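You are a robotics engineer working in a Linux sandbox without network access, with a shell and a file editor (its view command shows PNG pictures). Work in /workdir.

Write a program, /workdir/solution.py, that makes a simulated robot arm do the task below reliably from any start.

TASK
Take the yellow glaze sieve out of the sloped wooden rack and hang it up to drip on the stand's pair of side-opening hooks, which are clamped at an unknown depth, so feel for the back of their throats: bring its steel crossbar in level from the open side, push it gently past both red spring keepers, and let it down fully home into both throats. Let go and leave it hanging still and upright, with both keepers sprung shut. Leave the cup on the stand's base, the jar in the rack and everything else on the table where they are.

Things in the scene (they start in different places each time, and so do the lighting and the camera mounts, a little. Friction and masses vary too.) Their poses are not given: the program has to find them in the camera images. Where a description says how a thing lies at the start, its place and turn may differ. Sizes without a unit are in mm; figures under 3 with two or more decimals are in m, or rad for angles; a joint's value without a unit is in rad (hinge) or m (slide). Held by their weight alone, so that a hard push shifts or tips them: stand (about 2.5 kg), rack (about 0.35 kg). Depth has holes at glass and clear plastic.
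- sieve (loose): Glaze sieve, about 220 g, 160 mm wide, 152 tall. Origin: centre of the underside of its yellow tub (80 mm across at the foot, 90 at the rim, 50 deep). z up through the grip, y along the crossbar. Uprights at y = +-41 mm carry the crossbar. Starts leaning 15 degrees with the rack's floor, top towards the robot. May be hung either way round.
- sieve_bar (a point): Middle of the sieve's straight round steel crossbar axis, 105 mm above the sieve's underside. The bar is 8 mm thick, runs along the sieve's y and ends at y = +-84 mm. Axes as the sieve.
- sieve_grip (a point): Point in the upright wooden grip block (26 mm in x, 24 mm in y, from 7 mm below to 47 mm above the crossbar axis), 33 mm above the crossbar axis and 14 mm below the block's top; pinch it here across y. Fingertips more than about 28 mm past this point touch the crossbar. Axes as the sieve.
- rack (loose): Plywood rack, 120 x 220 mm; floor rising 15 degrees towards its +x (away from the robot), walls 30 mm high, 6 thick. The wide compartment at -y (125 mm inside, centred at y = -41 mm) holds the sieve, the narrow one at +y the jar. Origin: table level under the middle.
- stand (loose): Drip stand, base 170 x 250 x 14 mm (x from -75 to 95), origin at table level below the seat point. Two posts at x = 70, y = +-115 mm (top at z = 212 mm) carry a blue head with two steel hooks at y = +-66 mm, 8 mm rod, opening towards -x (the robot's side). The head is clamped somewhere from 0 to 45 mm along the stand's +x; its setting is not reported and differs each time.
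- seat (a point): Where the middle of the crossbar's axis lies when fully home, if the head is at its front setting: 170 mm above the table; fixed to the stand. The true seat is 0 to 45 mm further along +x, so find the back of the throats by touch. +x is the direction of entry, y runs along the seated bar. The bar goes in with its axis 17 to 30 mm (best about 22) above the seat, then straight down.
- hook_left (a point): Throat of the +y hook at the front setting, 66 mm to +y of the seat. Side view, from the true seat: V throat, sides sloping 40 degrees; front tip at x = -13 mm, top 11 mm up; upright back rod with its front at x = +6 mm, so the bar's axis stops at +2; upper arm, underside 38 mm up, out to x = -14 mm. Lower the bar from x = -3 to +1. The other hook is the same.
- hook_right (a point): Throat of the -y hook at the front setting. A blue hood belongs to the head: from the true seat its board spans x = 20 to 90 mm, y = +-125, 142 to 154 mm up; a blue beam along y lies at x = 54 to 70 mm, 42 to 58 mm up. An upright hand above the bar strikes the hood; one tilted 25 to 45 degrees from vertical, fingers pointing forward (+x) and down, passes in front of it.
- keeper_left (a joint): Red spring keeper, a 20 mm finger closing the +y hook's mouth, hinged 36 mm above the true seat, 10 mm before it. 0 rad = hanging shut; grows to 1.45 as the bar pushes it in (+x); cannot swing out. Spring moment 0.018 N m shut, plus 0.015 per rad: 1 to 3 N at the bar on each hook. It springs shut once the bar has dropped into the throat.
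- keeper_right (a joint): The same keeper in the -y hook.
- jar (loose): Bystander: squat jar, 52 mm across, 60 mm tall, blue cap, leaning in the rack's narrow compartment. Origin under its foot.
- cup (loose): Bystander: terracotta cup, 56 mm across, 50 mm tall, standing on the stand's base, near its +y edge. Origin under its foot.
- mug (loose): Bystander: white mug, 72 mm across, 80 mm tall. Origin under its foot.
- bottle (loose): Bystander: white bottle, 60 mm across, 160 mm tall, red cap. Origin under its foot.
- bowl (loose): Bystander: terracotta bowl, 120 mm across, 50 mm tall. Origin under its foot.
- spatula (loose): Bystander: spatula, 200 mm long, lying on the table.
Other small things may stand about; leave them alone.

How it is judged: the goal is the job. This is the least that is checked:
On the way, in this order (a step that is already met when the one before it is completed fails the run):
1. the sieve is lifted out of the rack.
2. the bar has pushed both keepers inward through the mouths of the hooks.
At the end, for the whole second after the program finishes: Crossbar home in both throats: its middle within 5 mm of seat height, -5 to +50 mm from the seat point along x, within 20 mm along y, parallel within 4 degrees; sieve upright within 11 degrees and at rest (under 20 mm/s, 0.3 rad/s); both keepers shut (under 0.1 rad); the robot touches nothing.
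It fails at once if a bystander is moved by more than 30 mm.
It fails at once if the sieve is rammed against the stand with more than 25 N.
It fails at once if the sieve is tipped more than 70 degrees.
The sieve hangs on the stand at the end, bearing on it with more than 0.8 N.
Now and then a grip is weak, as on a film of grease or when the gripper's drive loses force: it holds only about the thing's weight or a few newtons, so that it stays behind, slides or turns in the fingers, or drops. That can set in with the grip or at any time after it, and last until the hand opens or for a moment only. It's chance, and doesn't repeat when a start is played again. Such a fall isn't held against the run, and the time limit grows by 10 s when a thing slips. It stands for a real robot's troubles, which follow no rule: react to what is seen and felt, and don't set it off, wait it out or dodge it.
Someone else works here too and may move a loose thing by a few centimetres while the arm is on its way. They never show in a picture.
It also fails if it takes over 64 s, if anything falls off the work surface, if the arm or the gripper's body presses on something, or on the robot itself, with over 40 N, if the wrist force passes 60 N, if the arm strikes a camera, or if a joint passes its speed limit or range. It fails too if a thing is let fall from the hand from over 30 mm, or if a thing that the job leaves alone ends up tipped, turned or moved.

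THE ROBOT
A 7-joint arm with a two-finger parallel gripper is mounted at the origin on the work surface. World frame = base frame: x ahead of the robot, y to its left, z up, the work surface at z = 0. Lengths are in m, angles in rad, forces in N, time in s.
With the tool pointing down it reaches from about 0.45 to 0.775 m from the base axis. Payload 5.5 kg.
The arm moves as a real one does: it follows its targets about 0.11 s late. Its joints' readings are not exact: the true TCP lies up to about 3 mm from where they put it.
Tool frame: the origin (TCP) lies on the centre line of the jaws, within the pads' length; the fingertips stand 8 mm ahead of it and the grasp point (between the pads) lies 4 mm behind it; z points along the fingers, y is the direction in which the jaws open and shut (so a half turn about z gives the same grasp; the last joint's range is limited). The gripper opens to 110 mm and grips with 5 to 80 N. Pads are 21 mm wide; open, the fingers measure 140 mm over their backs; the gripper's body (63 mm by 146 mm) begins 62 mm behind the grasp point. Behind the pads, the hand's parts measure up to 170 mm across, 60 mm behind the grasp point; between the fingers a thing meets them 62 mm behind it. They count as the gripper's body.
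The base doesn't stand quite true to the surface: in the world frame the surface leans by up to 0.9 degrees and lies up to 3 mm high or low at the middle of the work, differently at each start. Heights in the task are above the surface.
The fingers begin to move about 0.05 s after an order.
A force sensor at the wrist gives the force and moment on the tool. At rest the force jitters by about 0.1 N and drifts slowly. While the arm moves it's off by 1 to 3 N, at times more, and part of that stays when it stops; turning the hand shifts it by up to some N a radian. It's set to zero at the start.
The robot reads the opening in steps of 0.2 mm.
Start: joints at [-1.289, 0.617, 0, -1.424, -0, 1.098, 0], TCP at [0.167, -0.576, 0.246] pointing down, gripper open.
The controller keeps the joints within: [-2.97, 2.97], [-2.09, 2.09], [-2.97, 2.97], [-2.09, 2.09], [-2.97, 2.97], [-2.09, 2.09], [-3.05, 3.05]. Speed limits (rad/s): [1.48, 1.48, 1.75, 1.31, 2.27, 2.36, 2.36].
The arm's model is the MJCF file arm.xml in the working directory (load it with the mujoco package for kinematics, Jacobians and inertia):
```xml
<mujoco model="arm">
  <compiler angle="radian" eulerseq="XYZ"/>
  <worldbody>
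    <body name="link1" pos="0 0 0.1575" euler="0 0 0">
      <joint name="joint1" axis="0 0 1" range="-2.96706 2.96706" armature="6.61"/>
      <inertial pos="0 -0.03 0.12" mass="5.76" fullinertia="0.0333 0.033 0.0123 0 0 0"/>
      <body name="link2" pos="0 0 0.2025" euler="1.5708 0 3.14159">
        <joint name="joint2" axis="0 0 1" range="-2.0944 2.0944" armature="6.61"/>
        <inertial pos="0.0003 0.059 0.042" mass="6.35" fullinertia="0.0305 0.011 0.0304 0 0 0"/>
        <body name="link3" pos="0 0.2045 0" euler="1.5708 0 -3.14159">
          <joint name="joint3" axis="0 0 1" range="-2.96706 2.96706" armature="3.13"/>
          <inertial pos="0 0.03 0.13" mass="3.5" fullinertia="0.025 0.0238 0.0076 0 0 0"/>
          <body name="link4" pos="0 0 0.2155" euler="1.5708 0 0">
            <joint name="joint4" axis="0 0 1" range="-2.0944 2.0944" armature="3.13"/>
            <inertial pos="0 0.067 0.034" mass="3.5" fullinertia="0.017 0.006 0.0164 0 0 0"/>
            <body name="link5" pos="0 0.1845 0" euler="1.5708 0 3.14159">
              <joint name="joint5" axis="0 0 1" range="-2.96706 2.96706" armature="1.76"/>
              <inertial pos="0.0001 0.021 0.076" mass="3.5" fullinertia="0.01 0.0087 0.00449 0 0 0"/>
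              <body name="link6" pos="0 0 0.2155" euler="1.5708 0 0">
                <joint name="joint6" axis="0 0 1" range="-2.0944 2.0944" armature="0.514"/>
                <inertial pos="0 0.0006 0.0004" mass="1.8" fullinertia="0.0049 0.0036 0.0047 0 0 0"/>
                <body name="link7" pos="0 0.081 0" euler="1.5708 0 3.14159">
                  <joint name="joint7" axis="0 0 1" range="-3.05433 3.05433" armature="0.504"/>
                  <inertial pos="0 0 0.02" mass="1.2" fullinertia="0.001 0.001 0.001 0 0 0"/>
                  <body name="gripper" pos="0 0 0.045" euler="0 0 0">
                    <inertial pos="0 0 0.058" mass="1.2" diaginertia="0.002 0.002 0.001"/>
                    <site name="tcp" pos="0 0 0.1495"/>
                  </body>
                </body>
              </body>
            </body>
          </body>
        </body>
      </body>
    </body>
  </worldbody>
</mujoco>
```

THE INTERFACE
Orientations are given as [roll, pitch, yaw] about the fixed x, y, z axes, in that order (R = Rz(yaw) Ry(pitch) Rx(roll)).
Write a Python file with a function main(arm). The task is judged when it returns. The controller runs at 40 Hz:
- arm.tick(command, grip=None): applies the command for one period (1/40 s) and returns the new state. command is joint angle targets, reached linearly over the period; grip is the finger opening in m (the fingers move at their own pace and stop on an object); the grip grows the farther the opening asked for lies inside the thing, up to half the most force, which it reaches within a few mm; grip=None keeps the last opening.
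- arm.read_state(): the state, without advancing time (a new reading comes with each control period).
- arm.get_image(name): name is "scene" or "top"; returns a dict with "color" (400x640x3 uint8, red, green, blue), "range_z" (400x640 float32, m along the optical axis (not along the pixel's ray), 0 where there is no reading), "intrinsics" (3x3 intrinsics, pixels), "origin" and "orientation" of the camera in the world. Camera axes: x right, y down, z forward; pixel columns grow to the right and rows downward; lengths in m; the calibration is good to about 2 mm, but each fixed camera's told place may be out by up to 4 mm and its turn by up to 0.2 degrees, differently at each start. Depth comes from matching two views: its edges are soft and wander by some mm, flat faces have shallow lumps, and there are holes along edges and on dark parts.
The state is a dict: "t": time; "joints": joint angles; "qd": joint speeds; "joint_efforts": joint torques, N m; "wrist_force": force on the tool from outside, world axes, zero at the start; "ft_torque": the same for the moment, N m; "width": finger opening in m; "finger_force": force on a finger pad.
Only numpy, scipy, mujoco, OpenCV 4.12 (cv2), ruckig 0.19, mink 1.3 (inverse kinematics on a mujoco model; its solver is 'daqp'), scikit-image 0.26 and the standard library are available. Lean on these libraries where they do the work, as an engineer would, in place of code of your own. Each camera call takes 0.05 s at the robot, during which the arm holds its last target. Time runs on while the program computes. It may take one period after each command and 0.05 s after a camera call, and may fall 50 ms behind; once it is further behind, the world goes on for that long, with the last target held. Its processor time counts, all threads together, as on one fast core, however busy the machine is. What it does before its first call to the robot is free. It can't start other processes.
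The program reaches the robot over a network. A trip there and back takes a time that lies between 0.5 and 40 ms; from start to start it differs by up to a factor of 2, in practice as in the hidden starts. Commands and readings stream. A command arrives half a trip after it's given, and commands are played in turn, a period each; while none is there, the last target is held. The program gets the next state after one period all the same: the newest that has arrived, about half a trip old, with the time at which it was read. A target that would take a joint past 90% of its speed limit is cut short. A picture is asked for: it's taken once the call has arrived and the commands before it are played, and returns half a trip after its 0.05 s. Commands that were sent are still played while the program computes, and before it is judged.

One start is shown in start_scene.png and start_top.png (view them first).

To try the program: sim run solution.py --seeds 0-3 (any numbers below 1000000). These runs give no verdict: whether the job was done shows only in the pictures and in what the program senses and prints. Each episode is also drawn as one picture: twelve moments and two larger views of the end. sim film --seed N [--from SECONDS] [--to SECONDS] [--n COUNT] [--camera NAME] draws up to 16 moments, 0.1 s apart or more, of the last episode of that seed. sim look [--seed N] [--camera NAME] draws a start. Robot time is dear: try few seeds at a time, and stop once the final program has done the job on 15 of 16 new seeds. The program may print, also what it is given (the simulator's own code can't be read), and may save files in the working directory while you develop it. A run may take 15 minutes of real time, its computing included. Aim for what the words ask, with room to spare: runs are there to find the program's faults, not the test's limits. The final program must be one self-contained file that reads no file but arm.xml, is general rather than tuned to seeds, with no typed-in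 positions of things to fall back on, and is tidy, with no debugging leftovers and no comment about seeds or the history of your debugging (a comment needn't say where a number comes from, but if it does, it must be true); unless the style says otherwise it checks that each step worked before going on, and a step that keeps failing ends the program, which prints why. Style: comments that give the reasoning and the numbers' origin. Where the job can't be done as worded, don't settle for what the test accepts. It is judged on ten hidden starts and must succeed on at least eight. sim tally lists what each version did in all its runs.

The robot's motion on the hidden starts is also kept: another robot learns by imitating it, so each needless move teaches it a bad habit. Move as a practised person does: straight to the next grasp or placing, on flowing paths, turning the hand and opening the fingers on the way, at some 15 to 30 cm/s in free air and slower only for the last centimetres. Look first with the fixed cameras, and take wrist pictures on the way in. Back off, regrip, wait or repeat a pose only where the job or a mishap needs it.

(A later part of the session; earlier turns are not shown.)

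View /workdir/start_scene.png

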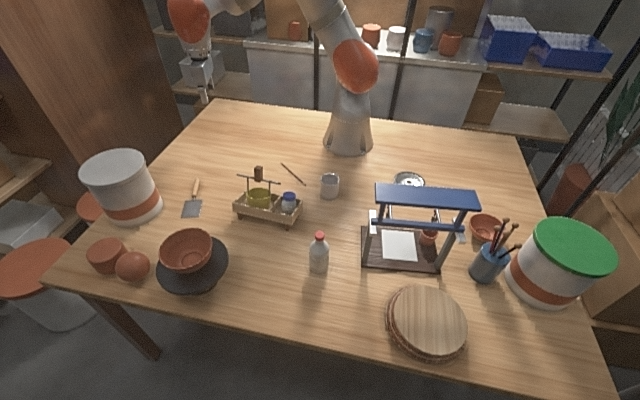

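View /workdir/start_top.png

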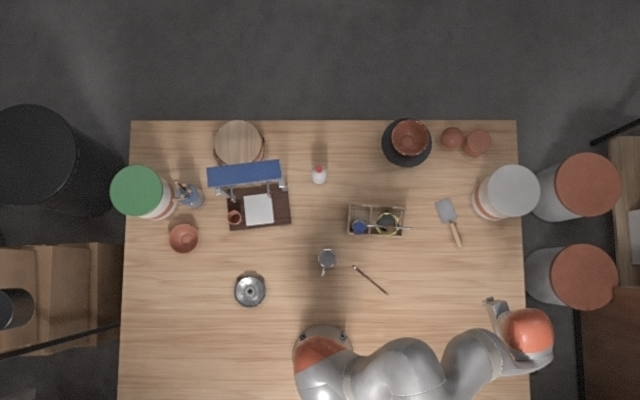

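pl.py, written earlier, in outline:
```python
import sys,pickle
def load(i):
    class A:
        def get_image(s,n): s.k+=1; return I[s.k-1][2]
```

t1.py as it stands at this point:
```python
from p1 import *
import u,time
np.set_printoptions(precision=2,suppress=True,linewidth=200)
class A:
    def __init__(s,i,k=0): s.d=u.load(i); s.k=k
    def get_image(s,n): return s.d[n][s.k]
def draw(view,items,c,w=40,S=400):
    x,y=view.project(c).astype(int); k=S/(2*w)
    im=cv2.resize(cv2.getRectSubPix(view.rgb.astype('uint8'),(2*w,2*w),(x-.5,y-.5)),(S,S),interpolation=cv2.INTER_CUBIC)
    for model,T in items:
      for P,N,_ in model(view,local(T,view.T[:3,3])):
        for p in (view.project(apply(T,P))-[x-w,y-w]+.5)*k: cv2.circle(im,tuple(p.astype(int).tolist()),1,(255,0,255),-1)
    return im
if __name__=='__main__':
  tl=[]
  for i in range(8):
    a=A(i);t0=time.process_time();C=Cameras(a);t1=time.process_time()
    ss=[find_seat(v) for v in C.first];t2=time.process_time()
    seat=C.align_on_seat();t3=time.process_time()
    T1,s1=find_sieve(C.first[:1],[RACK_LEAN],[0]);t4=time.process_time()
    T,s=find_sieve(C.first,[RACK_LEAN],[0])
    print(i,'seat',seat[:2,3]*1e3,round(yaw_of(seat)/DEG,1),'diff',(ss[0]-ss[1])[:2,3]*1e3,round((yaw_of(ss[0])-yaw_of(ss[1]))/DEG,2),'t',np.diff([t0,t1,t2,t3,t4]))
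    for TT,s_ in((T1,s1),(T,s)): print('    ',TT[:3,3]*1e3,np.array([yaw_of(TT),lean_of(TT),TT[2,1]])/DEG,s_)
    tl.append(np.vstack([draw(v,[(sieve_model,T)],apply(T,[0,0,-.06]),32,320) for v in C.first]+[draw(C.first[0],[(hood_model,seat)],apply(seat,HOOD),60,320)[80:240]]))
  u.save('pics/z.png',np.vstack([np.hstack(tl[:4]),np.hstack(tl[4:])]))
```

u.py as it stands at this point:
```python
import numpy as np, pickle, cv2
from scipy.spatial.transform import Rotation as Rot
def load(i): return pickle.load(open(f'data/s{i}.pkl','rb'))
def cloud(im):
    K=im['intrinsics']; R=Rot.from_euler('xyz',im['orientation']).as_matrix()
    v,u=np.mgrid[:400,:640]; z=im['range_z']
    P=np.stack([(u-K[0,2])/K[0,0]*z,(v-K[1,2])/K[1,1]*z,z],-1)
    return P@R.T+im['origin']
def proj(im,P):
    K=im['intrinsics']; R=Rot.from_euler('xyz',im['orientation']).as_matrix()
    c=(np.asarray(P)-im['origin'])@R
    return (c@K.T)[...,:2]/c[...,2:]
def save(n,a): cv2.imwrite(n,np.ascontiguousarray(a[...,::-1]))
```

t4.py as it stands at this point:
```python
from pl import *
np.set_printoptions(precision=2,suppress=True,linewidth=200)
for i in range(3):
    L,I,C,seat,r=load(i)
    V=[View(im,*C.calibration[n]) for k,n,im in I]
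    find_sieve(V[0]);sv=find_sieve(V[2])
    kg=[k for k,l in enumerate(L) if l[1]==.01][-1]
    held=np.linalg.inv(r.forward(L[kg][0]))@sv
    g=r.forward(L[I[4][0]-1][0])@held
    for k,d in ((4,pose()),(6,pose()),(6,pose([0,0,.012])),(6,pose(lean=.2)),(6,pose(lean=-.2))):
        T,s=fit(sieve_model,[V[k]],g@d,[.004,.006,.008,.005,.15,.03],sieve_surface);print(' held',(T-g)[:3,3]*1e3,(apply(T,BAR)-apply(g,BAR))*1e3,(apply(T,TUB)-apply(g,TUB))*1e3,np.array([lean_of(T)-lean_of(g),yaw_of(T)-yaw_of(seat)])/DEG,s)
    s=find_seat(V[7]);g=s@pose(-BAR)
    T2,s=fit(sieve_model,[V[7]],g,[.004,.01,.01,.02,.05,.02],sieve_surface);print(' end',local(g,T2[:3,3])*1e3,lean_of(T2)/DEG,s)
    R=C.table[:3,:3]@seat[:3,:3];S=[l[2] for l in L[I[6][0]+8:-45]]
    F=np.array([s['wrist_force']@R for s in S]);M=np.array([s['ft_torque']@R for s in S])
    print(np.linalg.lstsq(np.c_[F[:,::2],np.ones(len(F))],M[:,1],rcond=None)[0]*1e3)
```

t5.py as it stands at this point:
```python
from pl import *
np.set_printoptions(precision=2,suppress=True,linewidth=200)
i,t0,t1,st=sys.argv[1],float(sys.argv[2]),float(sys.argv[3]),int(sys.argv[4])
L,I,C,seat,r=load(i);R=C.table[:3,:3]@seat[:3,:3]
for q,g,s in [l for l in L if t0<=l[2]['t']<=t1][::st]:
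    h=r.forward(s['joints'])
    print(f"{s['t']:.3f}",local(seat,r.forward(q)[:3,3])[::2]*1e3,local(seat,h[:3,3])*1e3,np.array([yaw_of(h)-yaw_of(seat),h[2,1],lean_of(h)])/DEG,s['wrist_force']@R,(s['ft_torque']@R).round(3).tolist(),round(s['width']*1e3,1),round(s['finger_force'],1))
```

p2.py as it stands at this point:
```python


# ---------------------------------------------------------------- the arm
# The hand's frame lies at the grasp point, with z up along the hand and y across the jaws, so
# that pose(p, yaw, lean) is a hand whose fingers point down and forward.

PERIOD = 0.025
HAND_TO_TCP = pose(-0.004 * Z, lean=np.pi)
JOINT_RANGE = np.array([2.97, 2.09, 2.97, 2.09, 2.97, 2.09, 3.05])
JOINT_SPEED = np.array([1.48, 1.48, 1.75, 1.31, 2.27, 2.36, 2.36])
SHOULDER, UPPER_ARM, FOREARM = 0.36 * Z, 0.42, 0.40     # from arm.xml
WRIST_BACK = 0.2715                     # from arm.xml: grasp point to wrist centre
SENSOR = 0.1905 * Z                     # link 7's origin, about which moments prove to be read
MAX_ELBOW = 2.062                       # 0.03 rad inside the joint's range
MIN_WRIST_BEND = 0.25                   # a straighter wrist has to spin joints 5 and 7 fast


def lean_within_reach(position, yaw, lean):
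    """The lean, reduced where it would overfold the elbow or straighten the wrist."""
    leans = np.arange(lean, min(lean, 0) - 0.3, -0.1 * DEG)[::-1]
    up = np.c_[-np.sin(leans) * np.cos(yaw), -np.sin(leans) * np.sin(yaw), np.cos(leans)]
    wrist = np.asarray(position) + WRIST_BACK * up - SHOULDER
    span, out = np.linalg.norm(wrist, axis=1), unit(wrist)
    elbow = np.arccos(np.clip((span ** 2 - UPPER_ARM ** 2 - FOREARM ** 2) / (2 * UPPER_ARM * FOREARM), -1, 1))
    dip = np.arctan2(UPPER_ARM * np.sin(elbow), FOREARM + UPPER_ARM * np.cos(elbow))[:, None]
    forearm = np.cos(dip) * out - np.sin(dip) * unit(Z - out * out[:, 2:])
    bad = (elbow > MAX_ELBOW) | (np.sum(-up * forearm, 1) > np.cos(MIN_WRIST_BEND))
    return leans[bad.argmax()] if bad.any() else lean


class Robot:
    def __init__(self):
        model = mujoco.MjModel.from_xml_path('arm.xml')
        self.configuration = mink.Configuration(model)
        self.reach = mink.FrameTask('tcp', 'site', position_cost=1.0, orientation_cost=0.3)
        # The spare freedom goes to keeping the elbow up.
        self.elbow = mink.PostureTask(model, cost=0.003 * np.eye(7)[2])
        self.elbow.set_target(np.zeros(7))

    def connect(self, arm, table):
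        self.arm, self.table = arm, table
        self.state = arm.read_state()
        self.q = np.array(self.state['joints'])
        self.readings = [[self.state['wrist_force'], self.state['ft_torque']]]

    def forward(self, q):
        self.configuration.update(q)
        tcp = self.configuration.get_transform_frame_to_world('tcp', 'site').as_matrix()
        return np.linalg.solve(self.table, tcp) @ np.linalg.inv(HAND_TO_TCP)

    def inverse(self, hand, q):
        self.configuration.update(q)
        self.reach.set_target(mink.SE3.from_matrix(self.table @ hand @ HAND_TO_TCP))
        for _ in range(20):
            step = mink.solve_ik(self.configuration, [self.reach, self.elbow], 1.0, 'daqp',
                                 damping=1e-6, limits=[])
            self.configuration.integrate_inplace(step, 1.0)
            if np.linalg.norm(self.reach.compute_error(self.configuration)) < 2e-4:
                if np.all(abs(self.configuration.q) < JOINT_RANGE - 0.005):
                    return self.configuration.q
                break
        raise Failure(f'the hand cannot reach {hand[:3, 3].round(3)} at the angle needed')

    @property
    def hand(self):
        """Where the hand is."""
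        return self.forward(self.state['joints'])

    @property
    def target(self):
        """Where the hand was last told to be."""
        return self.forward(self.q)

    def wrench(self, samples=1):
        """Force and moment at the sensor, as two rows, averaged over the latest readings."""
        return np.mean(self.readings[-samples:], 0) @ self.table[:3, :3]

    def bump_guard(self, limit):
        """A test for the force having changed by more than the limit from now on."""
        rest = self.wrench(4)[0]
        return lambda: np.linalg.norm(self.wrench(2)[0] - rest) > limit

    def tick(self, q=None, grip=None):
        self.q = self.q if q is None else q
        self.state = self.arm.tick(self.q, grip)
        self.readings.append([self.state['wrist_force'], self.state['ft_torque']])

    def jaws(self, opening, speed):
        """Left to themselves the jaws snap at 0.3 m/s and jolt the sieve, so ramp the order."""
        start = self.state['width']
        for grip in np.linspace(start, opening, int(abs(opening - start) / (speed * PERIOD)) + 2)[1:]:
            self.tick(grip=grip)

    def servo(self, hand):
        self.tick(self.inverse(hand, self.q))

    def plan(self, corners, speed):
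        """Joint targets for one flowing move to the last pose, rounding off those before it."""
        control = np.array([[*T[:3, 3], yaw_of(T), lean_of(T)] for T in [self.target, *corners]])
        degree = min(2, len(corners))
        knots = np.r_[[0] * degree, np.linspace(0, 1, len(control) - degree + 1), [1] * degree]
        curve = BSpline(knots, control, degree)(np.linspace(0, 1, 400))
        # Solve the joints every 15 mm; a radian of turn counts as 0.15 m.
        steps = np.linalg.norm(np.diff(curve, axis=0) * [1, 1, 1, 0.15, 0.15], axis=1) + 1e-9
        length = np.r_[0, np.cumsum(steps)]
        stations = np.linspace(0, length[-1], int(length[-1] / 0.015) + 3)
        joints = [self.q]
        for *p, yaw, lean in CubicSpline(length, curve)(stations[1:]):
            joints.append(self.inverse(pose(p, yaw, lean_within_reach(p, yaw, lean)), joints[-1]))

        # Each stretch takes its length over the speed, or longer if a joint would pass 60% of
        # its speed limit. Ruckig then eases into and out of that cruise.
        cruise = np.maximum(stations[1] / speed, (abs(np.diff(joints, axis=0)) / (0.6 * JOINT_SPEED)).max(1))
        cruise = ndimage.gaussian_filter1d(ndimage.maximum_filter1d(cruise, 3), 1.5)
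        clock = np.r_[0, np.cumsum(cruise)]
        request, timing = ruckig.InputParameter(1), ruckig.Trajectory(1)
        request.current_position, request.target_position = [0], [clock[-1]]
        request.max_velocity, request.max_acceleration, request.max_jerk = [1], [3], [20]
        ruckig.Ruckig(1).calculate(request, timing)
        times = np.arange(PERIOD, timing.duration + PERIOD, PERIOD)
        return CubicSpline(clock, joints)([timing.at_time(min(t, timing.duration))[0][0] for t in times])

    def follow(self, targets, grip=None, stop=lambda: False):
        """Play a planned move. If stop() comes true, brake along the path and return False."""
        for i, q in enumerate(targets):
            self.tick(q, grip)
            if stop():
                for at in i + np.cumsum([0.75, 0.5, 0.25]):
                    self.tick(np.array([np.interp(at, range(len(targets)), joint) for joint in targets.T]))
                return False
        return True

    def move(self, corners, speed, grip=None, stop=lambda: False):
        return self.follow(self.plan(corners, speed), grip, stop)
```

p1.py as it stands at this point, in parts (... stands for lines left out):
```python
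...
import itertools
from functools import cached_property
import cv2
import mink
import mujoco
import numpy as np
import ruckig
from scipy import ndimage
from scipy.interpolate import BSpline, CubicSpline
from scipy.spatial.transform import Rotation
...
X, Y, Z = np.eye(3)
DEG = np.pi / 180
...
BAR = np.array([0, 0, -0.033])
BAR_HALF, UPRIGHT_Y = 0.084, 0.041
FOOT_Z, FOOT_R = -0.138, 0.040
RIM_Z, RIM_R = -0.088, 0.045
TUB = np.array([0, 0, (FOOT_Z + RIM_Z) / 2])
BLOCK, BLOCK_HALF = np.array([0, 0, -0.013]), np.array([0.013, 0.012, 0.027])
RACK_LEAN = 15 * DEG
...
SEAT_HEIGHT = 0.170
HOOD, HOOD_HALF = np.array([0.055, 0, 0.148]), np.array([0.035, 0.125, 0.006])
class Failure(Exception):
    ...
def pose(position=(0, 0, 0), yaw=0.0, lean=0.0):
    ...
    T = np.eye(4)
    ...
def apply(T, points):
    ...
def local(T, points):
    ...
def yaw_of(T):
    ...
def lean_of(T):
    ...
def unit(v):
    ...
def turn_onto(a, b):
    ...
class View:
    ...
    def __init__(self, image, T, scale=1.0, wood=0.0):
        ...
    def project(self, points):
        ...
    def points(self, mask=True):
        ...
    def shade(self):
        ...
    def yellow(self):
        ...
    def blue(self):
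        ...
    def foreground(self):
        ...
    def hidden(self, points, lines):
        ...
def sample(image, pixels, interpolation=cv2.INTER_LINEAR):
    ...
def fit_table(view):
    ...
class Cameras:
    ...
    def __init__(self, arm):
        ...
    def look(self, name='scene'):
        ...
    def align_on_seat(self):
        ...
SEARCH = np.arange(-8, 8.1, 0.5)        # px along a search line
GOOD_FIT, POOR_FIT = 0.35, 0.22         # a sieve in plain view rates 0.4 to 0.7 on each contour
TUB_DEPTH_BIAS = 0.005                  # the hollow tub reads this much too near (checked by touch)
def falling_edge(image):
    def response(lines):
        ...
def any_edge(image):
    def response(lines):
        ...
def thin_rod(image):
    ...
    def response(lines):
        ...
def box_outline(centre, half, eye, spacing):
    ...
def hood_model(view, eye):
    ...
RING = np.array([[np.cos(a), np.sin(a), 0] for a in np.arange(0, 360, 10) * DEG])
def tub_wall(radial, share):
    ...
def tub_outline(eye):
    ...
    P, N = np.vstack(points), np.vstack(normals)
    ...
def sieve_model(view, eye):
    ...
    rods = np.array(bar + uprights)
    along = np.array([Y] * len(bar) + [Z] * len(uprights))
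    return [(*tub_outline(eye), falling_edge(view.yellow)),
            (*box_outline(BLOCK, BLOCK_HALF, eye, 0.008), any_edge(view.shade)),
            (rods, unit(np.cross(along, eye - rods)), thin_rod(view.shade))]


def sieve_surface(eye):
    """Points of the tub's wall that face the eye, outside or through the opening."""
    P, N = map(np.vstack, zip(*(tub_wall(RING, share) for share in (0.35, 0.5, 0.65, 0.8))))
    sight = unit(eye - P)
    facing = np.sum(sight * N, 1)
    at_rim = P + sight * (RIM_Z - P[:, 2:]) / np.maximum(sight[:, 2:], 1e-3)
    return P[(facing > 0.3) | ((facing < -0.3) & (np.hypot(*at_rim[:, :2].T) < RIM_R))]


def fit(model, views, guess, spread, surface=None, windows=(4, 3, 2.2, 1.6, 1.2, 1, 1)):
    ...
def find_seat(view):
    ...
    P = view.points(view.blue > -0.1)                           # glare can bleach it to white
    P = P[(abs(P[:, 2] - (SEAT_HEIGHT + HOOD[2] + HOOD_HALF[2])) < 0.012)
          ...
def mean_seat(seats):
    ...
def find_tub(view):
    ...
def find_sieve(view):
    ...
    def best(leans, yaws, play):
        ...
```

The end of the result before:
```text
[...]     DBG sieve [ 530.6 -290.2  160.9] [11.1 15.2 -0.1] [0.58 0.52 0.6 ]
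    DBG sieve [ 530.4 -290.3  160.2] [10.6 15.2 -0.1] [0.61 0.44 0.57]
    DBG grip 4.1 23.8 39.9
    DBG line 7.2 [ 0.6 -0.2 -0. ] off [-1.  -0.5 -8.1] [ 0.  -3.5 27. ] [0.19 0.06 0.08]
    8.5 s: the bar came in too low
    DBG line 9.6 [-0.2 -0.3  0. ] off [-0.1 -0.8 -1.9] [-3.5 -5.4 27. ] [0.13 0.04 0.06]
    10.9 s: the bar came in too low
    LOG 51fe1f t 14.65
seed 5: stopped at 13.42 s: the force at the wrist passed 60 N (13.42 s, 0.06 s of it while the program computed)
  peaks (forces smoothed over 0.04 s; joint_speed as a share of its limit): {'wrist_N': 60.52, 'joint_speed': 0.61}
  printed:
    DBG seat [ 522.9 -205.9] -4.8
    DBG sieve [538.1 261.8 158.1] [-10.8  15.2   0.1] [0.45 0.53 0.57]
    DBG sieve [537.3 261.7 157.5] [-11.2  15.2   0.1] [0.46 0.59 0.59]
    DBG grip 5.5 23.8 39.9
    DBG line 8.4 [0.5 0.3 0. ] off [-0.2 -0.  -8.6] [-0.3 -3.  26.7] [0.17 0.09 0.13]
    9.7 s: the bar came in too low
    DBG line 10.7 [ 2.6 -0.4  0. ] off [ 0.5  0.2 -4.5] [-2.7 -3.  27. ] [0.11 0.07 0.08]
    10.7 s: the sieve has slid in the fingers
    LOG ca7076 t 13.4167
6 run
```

```bash
cd /workdir; python pl.py 2:4:16 4:3:15 5:5:15; sim film --seed 4 --from 8 --to 14.6 --n 6; cat > t6.py <<'E'
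from pl import *
from t1 import draw
import u
tl=[]
for i in (0,2,4,5):
    L,I,C,seat,r=load(i)
    V=[View(im,*C.calibration[n]) for k,n,im in I]
    g=r.forward(L[I[4][0]-1][0])@pose(lean=-27*DEG);v=V[4];c=apply(g,[0,0,-.06])
    a=draw(v,[(sieve_model,g)],c,36,450)
    y=v.yellow;h=(v.foreground<local(v.T,apply(g,TUB))[2]-.075)
    v.rgb=np.stack([y*255,y*255,h*150],-1)
    tl.append(np.vstack([a,draw(v,[(sieve_model,g)],c,36,450)]))
u.save('pics/z.png',np.hstack(tl))
E
python t6.py; ls -t pics | head -3
```

View /workdir/pics/p.png

View /workdir/pics/z.png

```text
picture: /workdir/pics/part_0_4.png
z.png
part_0_4.png
p.png
```

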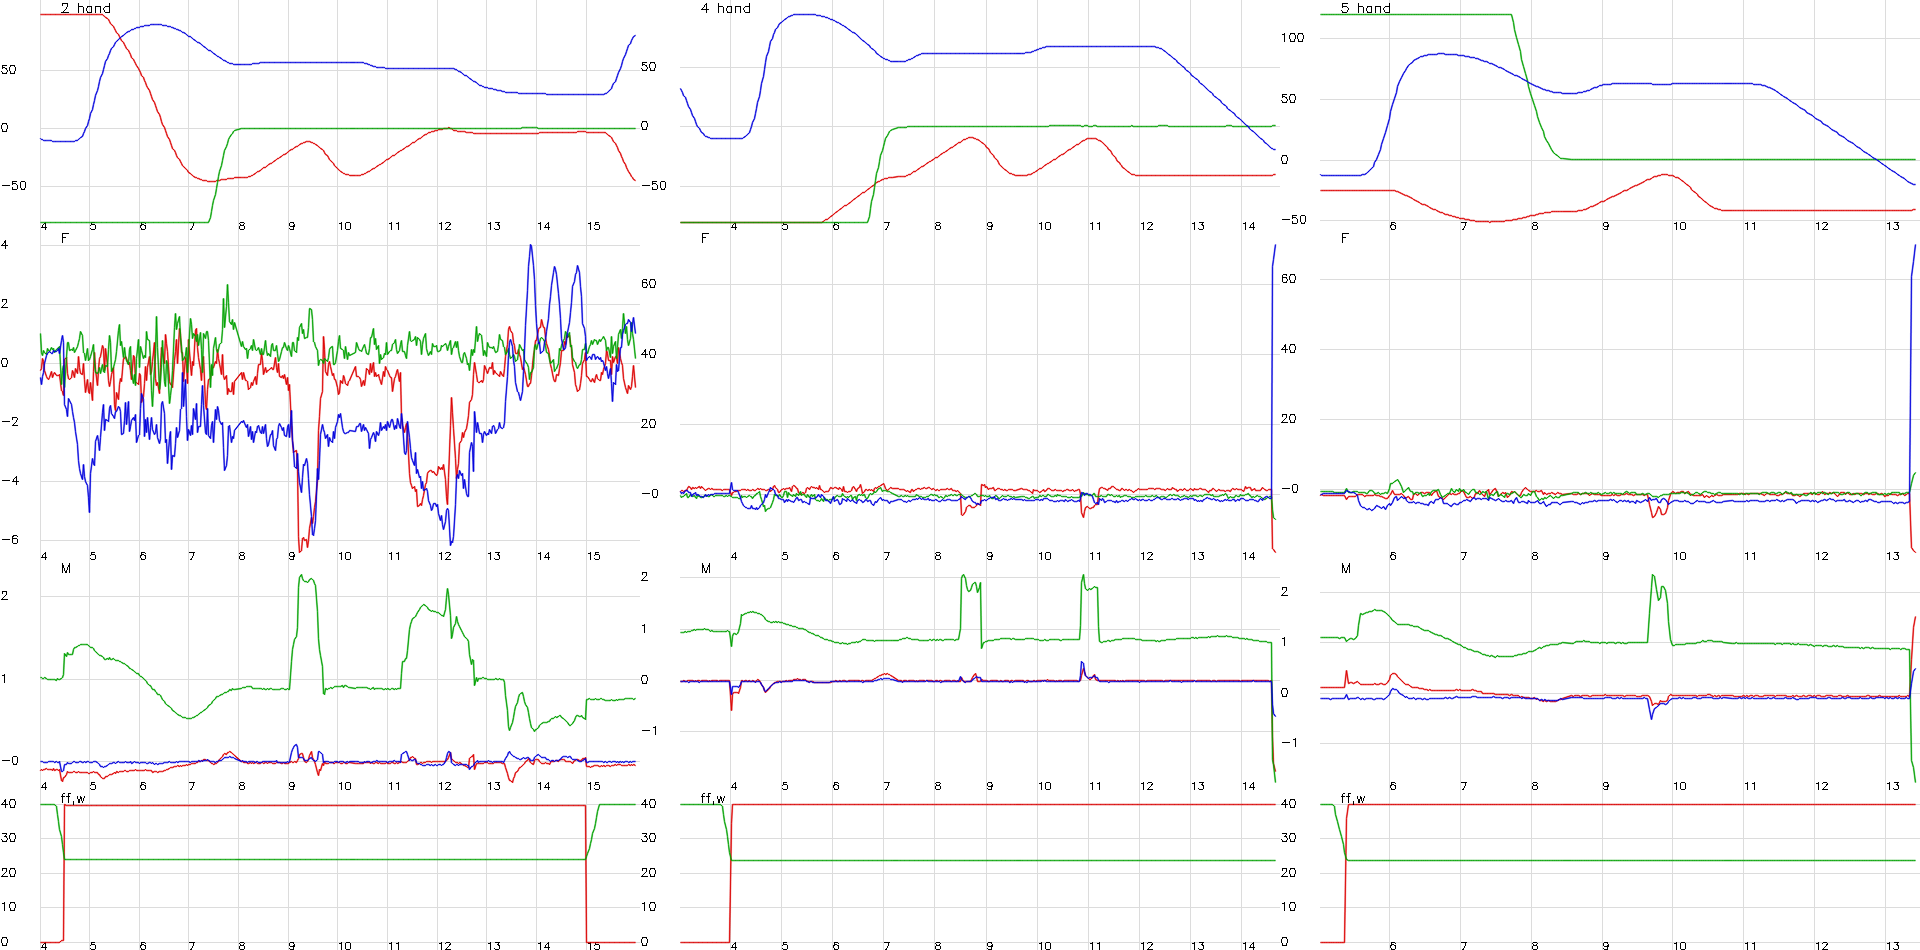

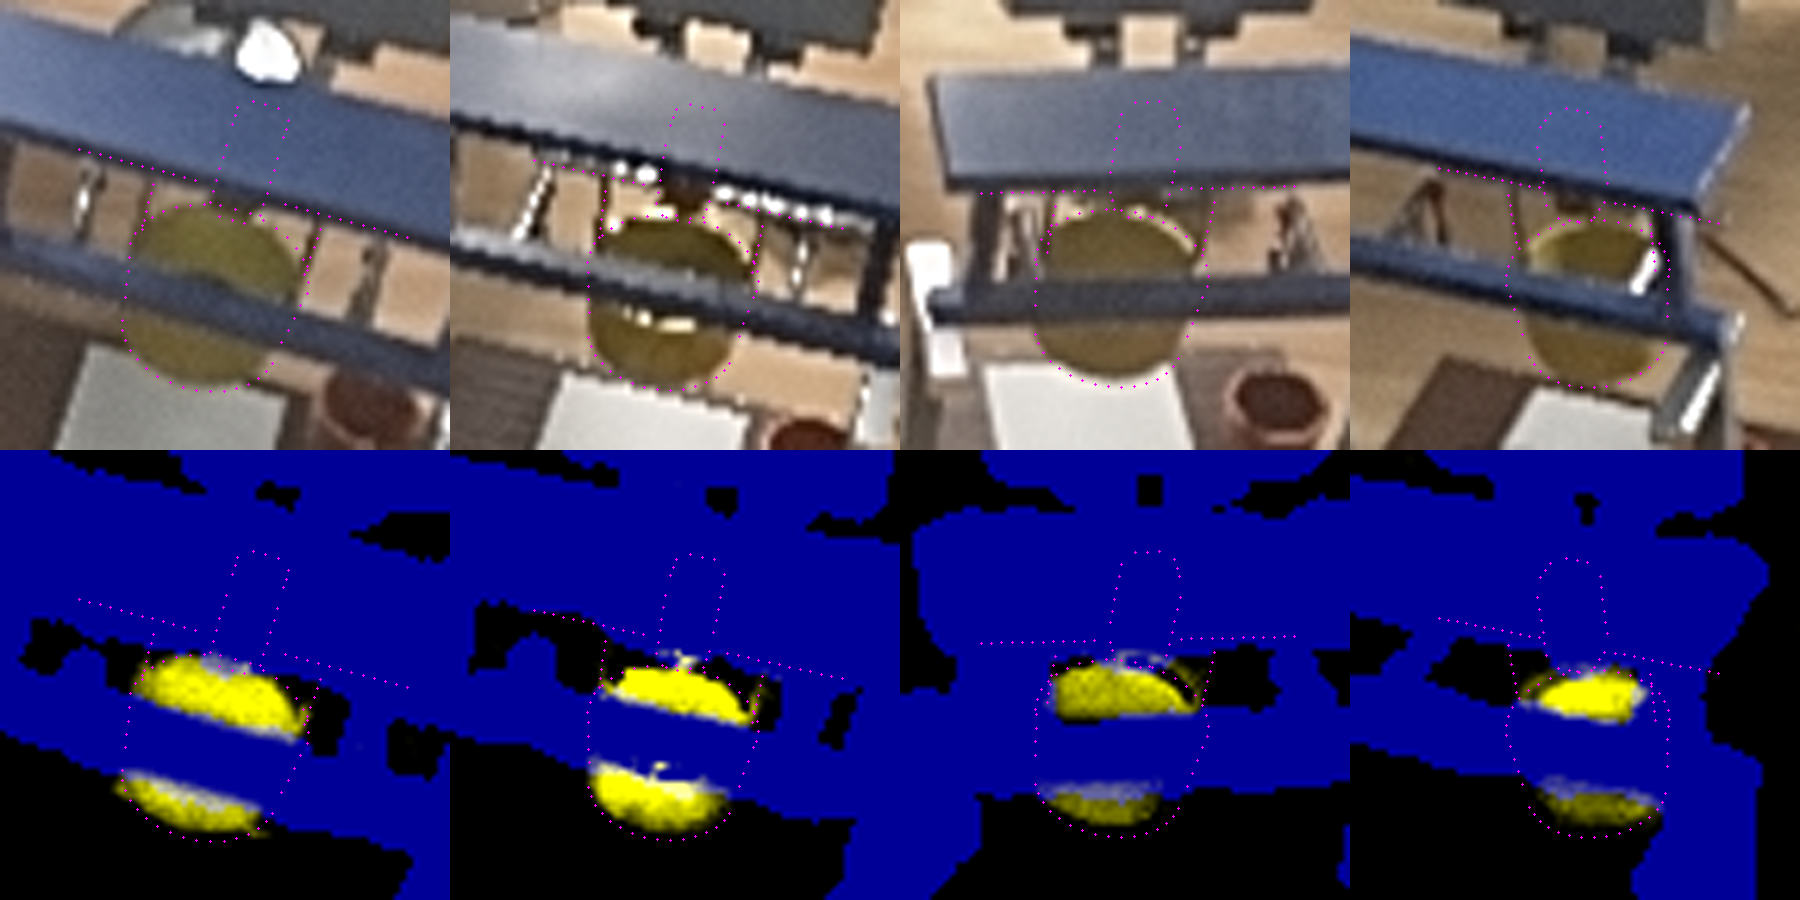

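```bash
cd /workdir; cat > ed.py <<'E'
class F:
    def __init__(s,n): s.n=n; s.s=open(n).read()
    def rep(s,a,b):
        assert s.s.count(a)==1,(s.s.count(a),a)
        s.s=s.s.replace(a,b)
    def between(s,a,b,new):
        i=s.s.index(a); j=s.s.index(b,i) if b else len(s.s); old=s.s[i:j]; s.s=s.s[:i]+new+s.s[j:]; return old
    def save(s): open(s.n,'w').write(s.s)
E
python - <<'E'
from ed import F
import textwrap
f=F('p2.py')
old=f.between('def lean_within_reach','class Robot','')
old=old.replace('(position, yaw, lean):','(self, position, yaw, lean):').replace('- SHOULDER','- local(self.table, SHOULDER)')
f.rep('    @property\n    def hand(',textwrap.indent(old.rstrip(),'    ')+'\n\n    @property\n    def hand(')
f.rep('yaw, lean_within_reach(','yaw, self.lean_within_reach(')
f.save()
f=F('p3.py');f.s=f.s.replace('lean_within_reach(','self.robot.lean_within_reach(');f.save()
f=F('p1.py')
f.rep('''def sieve_surface(eye):''','''def shaded_sieve_model(view, eye):
    """Under the hood the tub's colour is dull and bleeds into the blue, but its edges hold."""
    return [(*tub_outline(eye), any_edge(view.shade))] + sieve_model(view, eye)[1:]


def sieve_surface(eye):''')
f.save()
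E
cat > t4.py <<'E'
from pl import *
np.set_printoptions(precision=2,suppress=True,linewidth=200)
for i in (0,1,2,4,5):
    L,I,C,seat,r=load(i)
    v=View(I[4][2],*C.calibration['scene'])
    g=r.forward(L[I[4][0]-1][0])@pose(lean=-27*DEG)
    print(i)
    for d in (pose(),pose([0,0,.006]),pose([0,0,.012]),pose([0,0,.02]),pose(lean=.2),pose(lean=-.2)):
        e=g@d
        T,s=max((fit(shaded_sieve_model,[v],pose([0,0,dz])@e,[1e-6,.008,.01,1e-6,1e-6,1e-6],None,(3,2,1.5,1,1,1)) for dz in (-.024,-.012,0,.012,.024)),key=lambda r:r[1][0])
        P=apply(T,sieve_surface(local(T,v.T[:3,3])));px=v.project(P)[:,None];ok=~v.hidden(P,px)[:,0]
        gap=sample(v.depth,px,0)[:,0]-local(v.T,P)[:,2]
        print('   ',(T-e)[:3,3]@g[:3,:3]*1e3,s,ok.sum(),round(np.median(gap[ok])*1e3,1),sample(v.yellow,px)[ok].mean().round(2))
E
OMP_NUM_THREADS=1 python t4.py; python t5.py 1 12.6 14.6 2 | cut -c1-150
```

```text
0
    [ 0.   -1.92 -0.34] [0.28 0.03 0.09] 60 -7.6 0.79
    [ 0.   -1.75 -5.56] [0.29 0.02 0.09] 58 -7.2 0.79
    [  0.    -1.92 -12.34] [0.28 0.03 0.09] 60 -7.6 0.79
    [  0.    -1.7  -19.25] [0.29 0.02 0.09] 57 -7.2 0.79
    [-0.   -2.16 20.26] [0.32 0.   0.09] 54 20.2 0.76
    [  0.    -1.48 -24.4 ] [0.24 0.04 0.12] 61 -36.9 0.8
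1
    [ 0.    7.56 -3.48] [0.26 0.16 0.32] 50 -3.1 0.95
    [ 0.    7.69 -9.98] [0.26 0.15 0.28] 50 -3.0 0.95
    [  0.     7.56 -15.48] [0.26 0.16 0.32] 50 -3.1 0.95
    [  0.     7.7  -23.76] [0.26 0.16 0.28] 50 -2.7 0.95
    [-0.   11.62 15.28] [0.28 0.1  0.18] 39 24.9 0.87
    [  0.     1.44 -23.18] [0.2  0.09 0.21] 49 -33.1 0.96
2
    [-0.   -1.1  -0.75] [0.41 0.18 0.23] 57 -4.0 0.81
    [-0.   -0.98 -8.41] [0.36 0.16 0.26] 57 -2.0 0.79
    [ -0.    -1.1  -12.76] [0.41 0.18 0.23] 57 -4.0 0.81
    [ -0.    -1.06 -22.08] [0.38 0.17 0.26] 57 -1.7 0.8
    [ 0.    0.96 17.54] [0.41 0.08 0.15] 46 25.5 0.81
    [ -0.    -2.45 -21.09] [0.32 0.14 0.21] 62 -32.9 0.82
4
    [ 0.   -3.59  4.9 ] [0.28 0.03 0.05] 47 -1.7 0.54
    [-0.   -3.66 -2.4 ] [0.28 0.03 0.06] 51 -1.6 0.52
    [-0.   -3.59 -7.1 ] [0.28 0.03 0.05] 47 -1.7 0.54
    [ -0.    -2.92 -18.62] [0.28 0.06 0.06] 53 -2.2 0.52
    [ 0.   -8.17 22.99] [0.29 0.   0.04] 44 25.7 0.49
    [ -0.     3.45 -22.91] [0.25 0.05 0.14] 50 -31.4 0.53
5
    [ 0.02  1.1  -4.26] [0.26 0.1  0.09] 46 -4.3 0.48
    [  0.06   0.31 -12.09] [0.27 0.09 0.09] 45 -4.2 0.45
    [  0.08   1.11 -16.2 ] [0.26 0.1  0.09] 46 -4.3 0.48
    [  0.13   0.87 -25.62] [0.27 0.09 0.09] 45 -3.7 0.46
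    [-0.07  4.58 14.36] [0.29 0.01 0.04] 39 25.0 0.39
    [  0.13  -4.73 -25.91] [0.17 0.07 0.16] 46 -34.8 0.57
12.608 [-2.01 34.65] [-2.04 -6.76 35.03] [ 0.26 -0.51 28.24] [0.86 2.54 0.6 ] [-0.044, 0.588, 0.027] 24.2 39.7
12.658 [-1.97 34.47] [-2.   -6.73 34.85] [ 0.29 -0.58 28.24] [0.78 2.41 0.82] [-0.066, 0.555, 0.034] 24.2 39.7
12.708 [-1.93 34.31] [-1.96 -6.69 34.67] [ 0.31 -0.66 28.24] [0.84 2.2  1.21] [-0.062, 0.541, 0.034] 24.2 39.7
12.758 [-1.89 34.17] [-1.92 -6.64 34.51] [ 0.34 -0.75 28.24] [0.22 2.38 1.91] [-0.024, 0.563, 0.061] 24.0 39.7
12.808 [-1.89 34.07] [-1.88 -6.61 34.39] [ 0.37 -0.83 28.24] [-0.18  2.27  2.75] [0.012, 0.556, 0.079] 24.0 39.7
12.858 [-1.91 34.02] [-1.86 -6.58 34.3 ] [ 0.42 -0.9  28.24] [-0.72  2.    3.72] [0.054, 0.571, 0.081] 24.0 39.7
12.908 [-1.95 34.03] [-1.85 -6.58 34.25] [ 0.47 -0.95 28.25] [-0.58  1.95  3.98] [0.082, 0.543, 0.073] 24.0 39.7
12.958 [-2.01 34.06] [-1.9  -6.61 34.21] [ 0.56 -0.94 28.24] [-0.38  1.91  3.81] [0.079, 0.548, 0.039] 24.0 39.7
13.008 [-2.05 34.1 ] [-1.91 -6.61 34.2 ] [ 0.65 -0.9  28.24] [-0.    1.7   3.01] [0.052, 0.496, 0.016] 24.0 39.7
13.058 [-2.06 34.09] [-1.93 -6.64 34.2 ] [ 0.74 -0.82 28.24] [0.68 2.12 2.18] [0.04, 0.423, -0.012] 24.0 39.7
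13.108 [-2.04 34.03] [-1.95 -6.68 34.19] [ 0.82 -0.72 28.25] [1.4  2.5  1.87] [0.026, 0.352, -0.008] 24.2 39.7
13.158 [-1.98 33.94] [-1.94 -6.73 34.17] [ 0.88 -0.65 28.25] [1.48 2.26 1.72] [0.014, 0.292, -0.008] 24.2 39.7
13.208 [-1.9  33.85] [-1.9  -6.76 34.12] [ 0.91 -0.62 28.25] [1.59 2.25 2.22] [0.012, 0.279, -0.01] 24.2 39.7
13.258 [-1.81 33.77] [-1.83 -6.76 34.06] [ 0.92 -0.62 28.25] [1.37 2.32 2.45] [0.015, 0.292, 0.002] 24.2 39.7
13.308 [-1.74 33.71] [-1.73 -6.73 33.99] [ 0.94 -0.63 28.25] [1.31 2.16 3.06] [0.018, 0.286, 0.01] 24.0 39.7
13.358 [-1.67 33.69] [-1.67 -6.73 33.94] [ 0.95 -0.64 28.25] [1.01 2.16 3.44] [0.066, 0.285, 0.037] 24.0 39.7
13.408 [-1.62 33.69] [-1.61 -6.73 33.91] [ 0.97 -0.65 28.25] [0.54 2.02 3.52] [0.072, 0.334, 0.034] 24.0 39.7
13.458 [-1.59 33.7 ] [-1.59 -6.75 33.87] [ 1.   -0.64 28.25] [0.45 2.15 3.49] [0.104, 0.416, 0.048] 24.0 39.7
13.508 [-1.58 33.71] [-1.57 -6.8  33.85] [ 1.04 -0.62 28.25] [0.19 1.99 3.33] [0.036, 0.478, -0.0] 24.0 39.7
13.558 [-1.58 33.71] [-1.54 -6.81 33.84] [ 1.09 -0.57 28.25] [0.51 1.92 2.72] [0.029, 0.471, -0.017] 24.0 39.7
13.608 [-1.57 33.68] [-1.52 -6.84 33.83] [ 1.15 -0.51 28.25] [0.96 1.84 2.12] [0.006, 0.43, -0.031] 24.2 39.7
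13.658 [-1.54 33.61] [-1.49 -6.87 33.81] [ 1.19 -0.45 28.25] [1.2  2.05 2.03] [-0.006, 0.397, -0.028] 24.2 39.7
13.708 [-1.49 33.53] [-1.47 -6.9  33.78] [ 1.22 -0.4  28.25] [1.24 2.08 1.92] [-0.008, 0.341, -0.014] 24.2 39.7
13.758 [-1.42 33.44] [-1.43 -6.93 33.72] [ 1.25 -0.36 28.25] [1.29 2.16 2.42] [0.001, 0.317, -0.008] 24.2 39.7
13.808 [-1.36 33.37] [-1.37 -6.94 33.65] [ 1.27 -0.34 28.25] [1.24 1.96 2.56] [0.008, 0.317, 0.003] 24.0 39.7
13.858 [-1.3  33.33] [-1.31 -6.96 33.6 ] [ 1.3  -0.34 28.25] [0.89 2.18 2.93] [0.023, 0.337, 0.012] 24.0 39.7
13.908 [-1.25 33.3 ] [-1.25 -6.97 33.55] [ 1.32 -0.33 28.25] [0.64 1.88 3.33] [0.027, 0.366, 0.026] 24.0 39.7
13.958 [-1.22 33.3 ] [-1.2  -6.98 33.51] [ 1.36 -0.31 28.25] [0.3  2.1  3.37] [0.026, 0.39, 0.015] 24.0 39.7
14.008 [-1.21 33.3 ] [-1.17 -6.99 33.48] [ 1.4  -0.29 28.25] [0.55 1.85 3.13] [0.019, 0.391, 0.006] 24.0 39.7
14.058 [-1.19 33.3 ] [-1.14 -7.02 33.47] [ 1.45 -0.25 28.25] [0.71 1.97 2.82] [0.016, 0.387, -0.007] 24.0 39.7
14.108 [-1.17 33.27] [-1.12 -7.03 33.45] [ 1.5  -0.22 28.25] [0.8  1.89 2.74] [0.002, 0.376, -0.019] 24.0 39.7
14.158 [-1.13 33.24] [-1.1  -7.04 33.43] [ 1.54 -0.19 28.25] [1.02 2.1  2.66] [-0.004, 0.368, -0.028] 24.0 39.7
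14.208 [-1.09 33.19] [-1.06 -7.06 33.4 ] [ 1.57 -0.17 28.25] [1.   1.99 2.6 ] [-0.003, 0.357, -0.027] 24.0 39.7
14.258 [-1.03 33.15] [-1.03 -7.07 33.36] [ 1.6  -0.15 28.25] [0.83 1.75 2.74] [-0.005, 0.371, -0.023] 24.0 39.7
14.308 [-0.99 33.11] [-0.99 -7.08 33.33] [ 1.63 -0.13 28.25] [0.82 1.96 2.87] [-0.002, 0.379, -0.023] 24.0 39.7
14.358 [-0.96 33.08] [-0.94 -7.09 33.29] [ 1.65 -0.11 28.25] [0.47 1.92 2.95] [0.004, 0.395, -0.017] 24.0 39.7
14.408 [-0.94 33.05] [-0.9  -7.11 33.27] [ 1.68 -0.09 28.25] [0.48 1.99 2.81] [0.003, 0.396, -0.009] 24.0 39.7
14.458 [-0.92 33.03] [-0.87 -7.13 33.24] [ 1.7  -0.07 28.25] [0.48 2.08 2.73] [0.012, 0.392, -0.018] 24.0 39.7
14.508 [-0.91 33.01] [-0.85 -7.15 33.21] [ 1.74 -0.04 28.25] [0.7  2.12 2.77] [0.003, 0.362, -0.012] 24.0 39.7
14.558 [-0.91 33.01] [-0.84 -7.16 33.17] [ 1.76 -0.02 28.25] [0.1  2.32 1.22] [-0.044, 0.618, -0.053] 24.7 0.5
```

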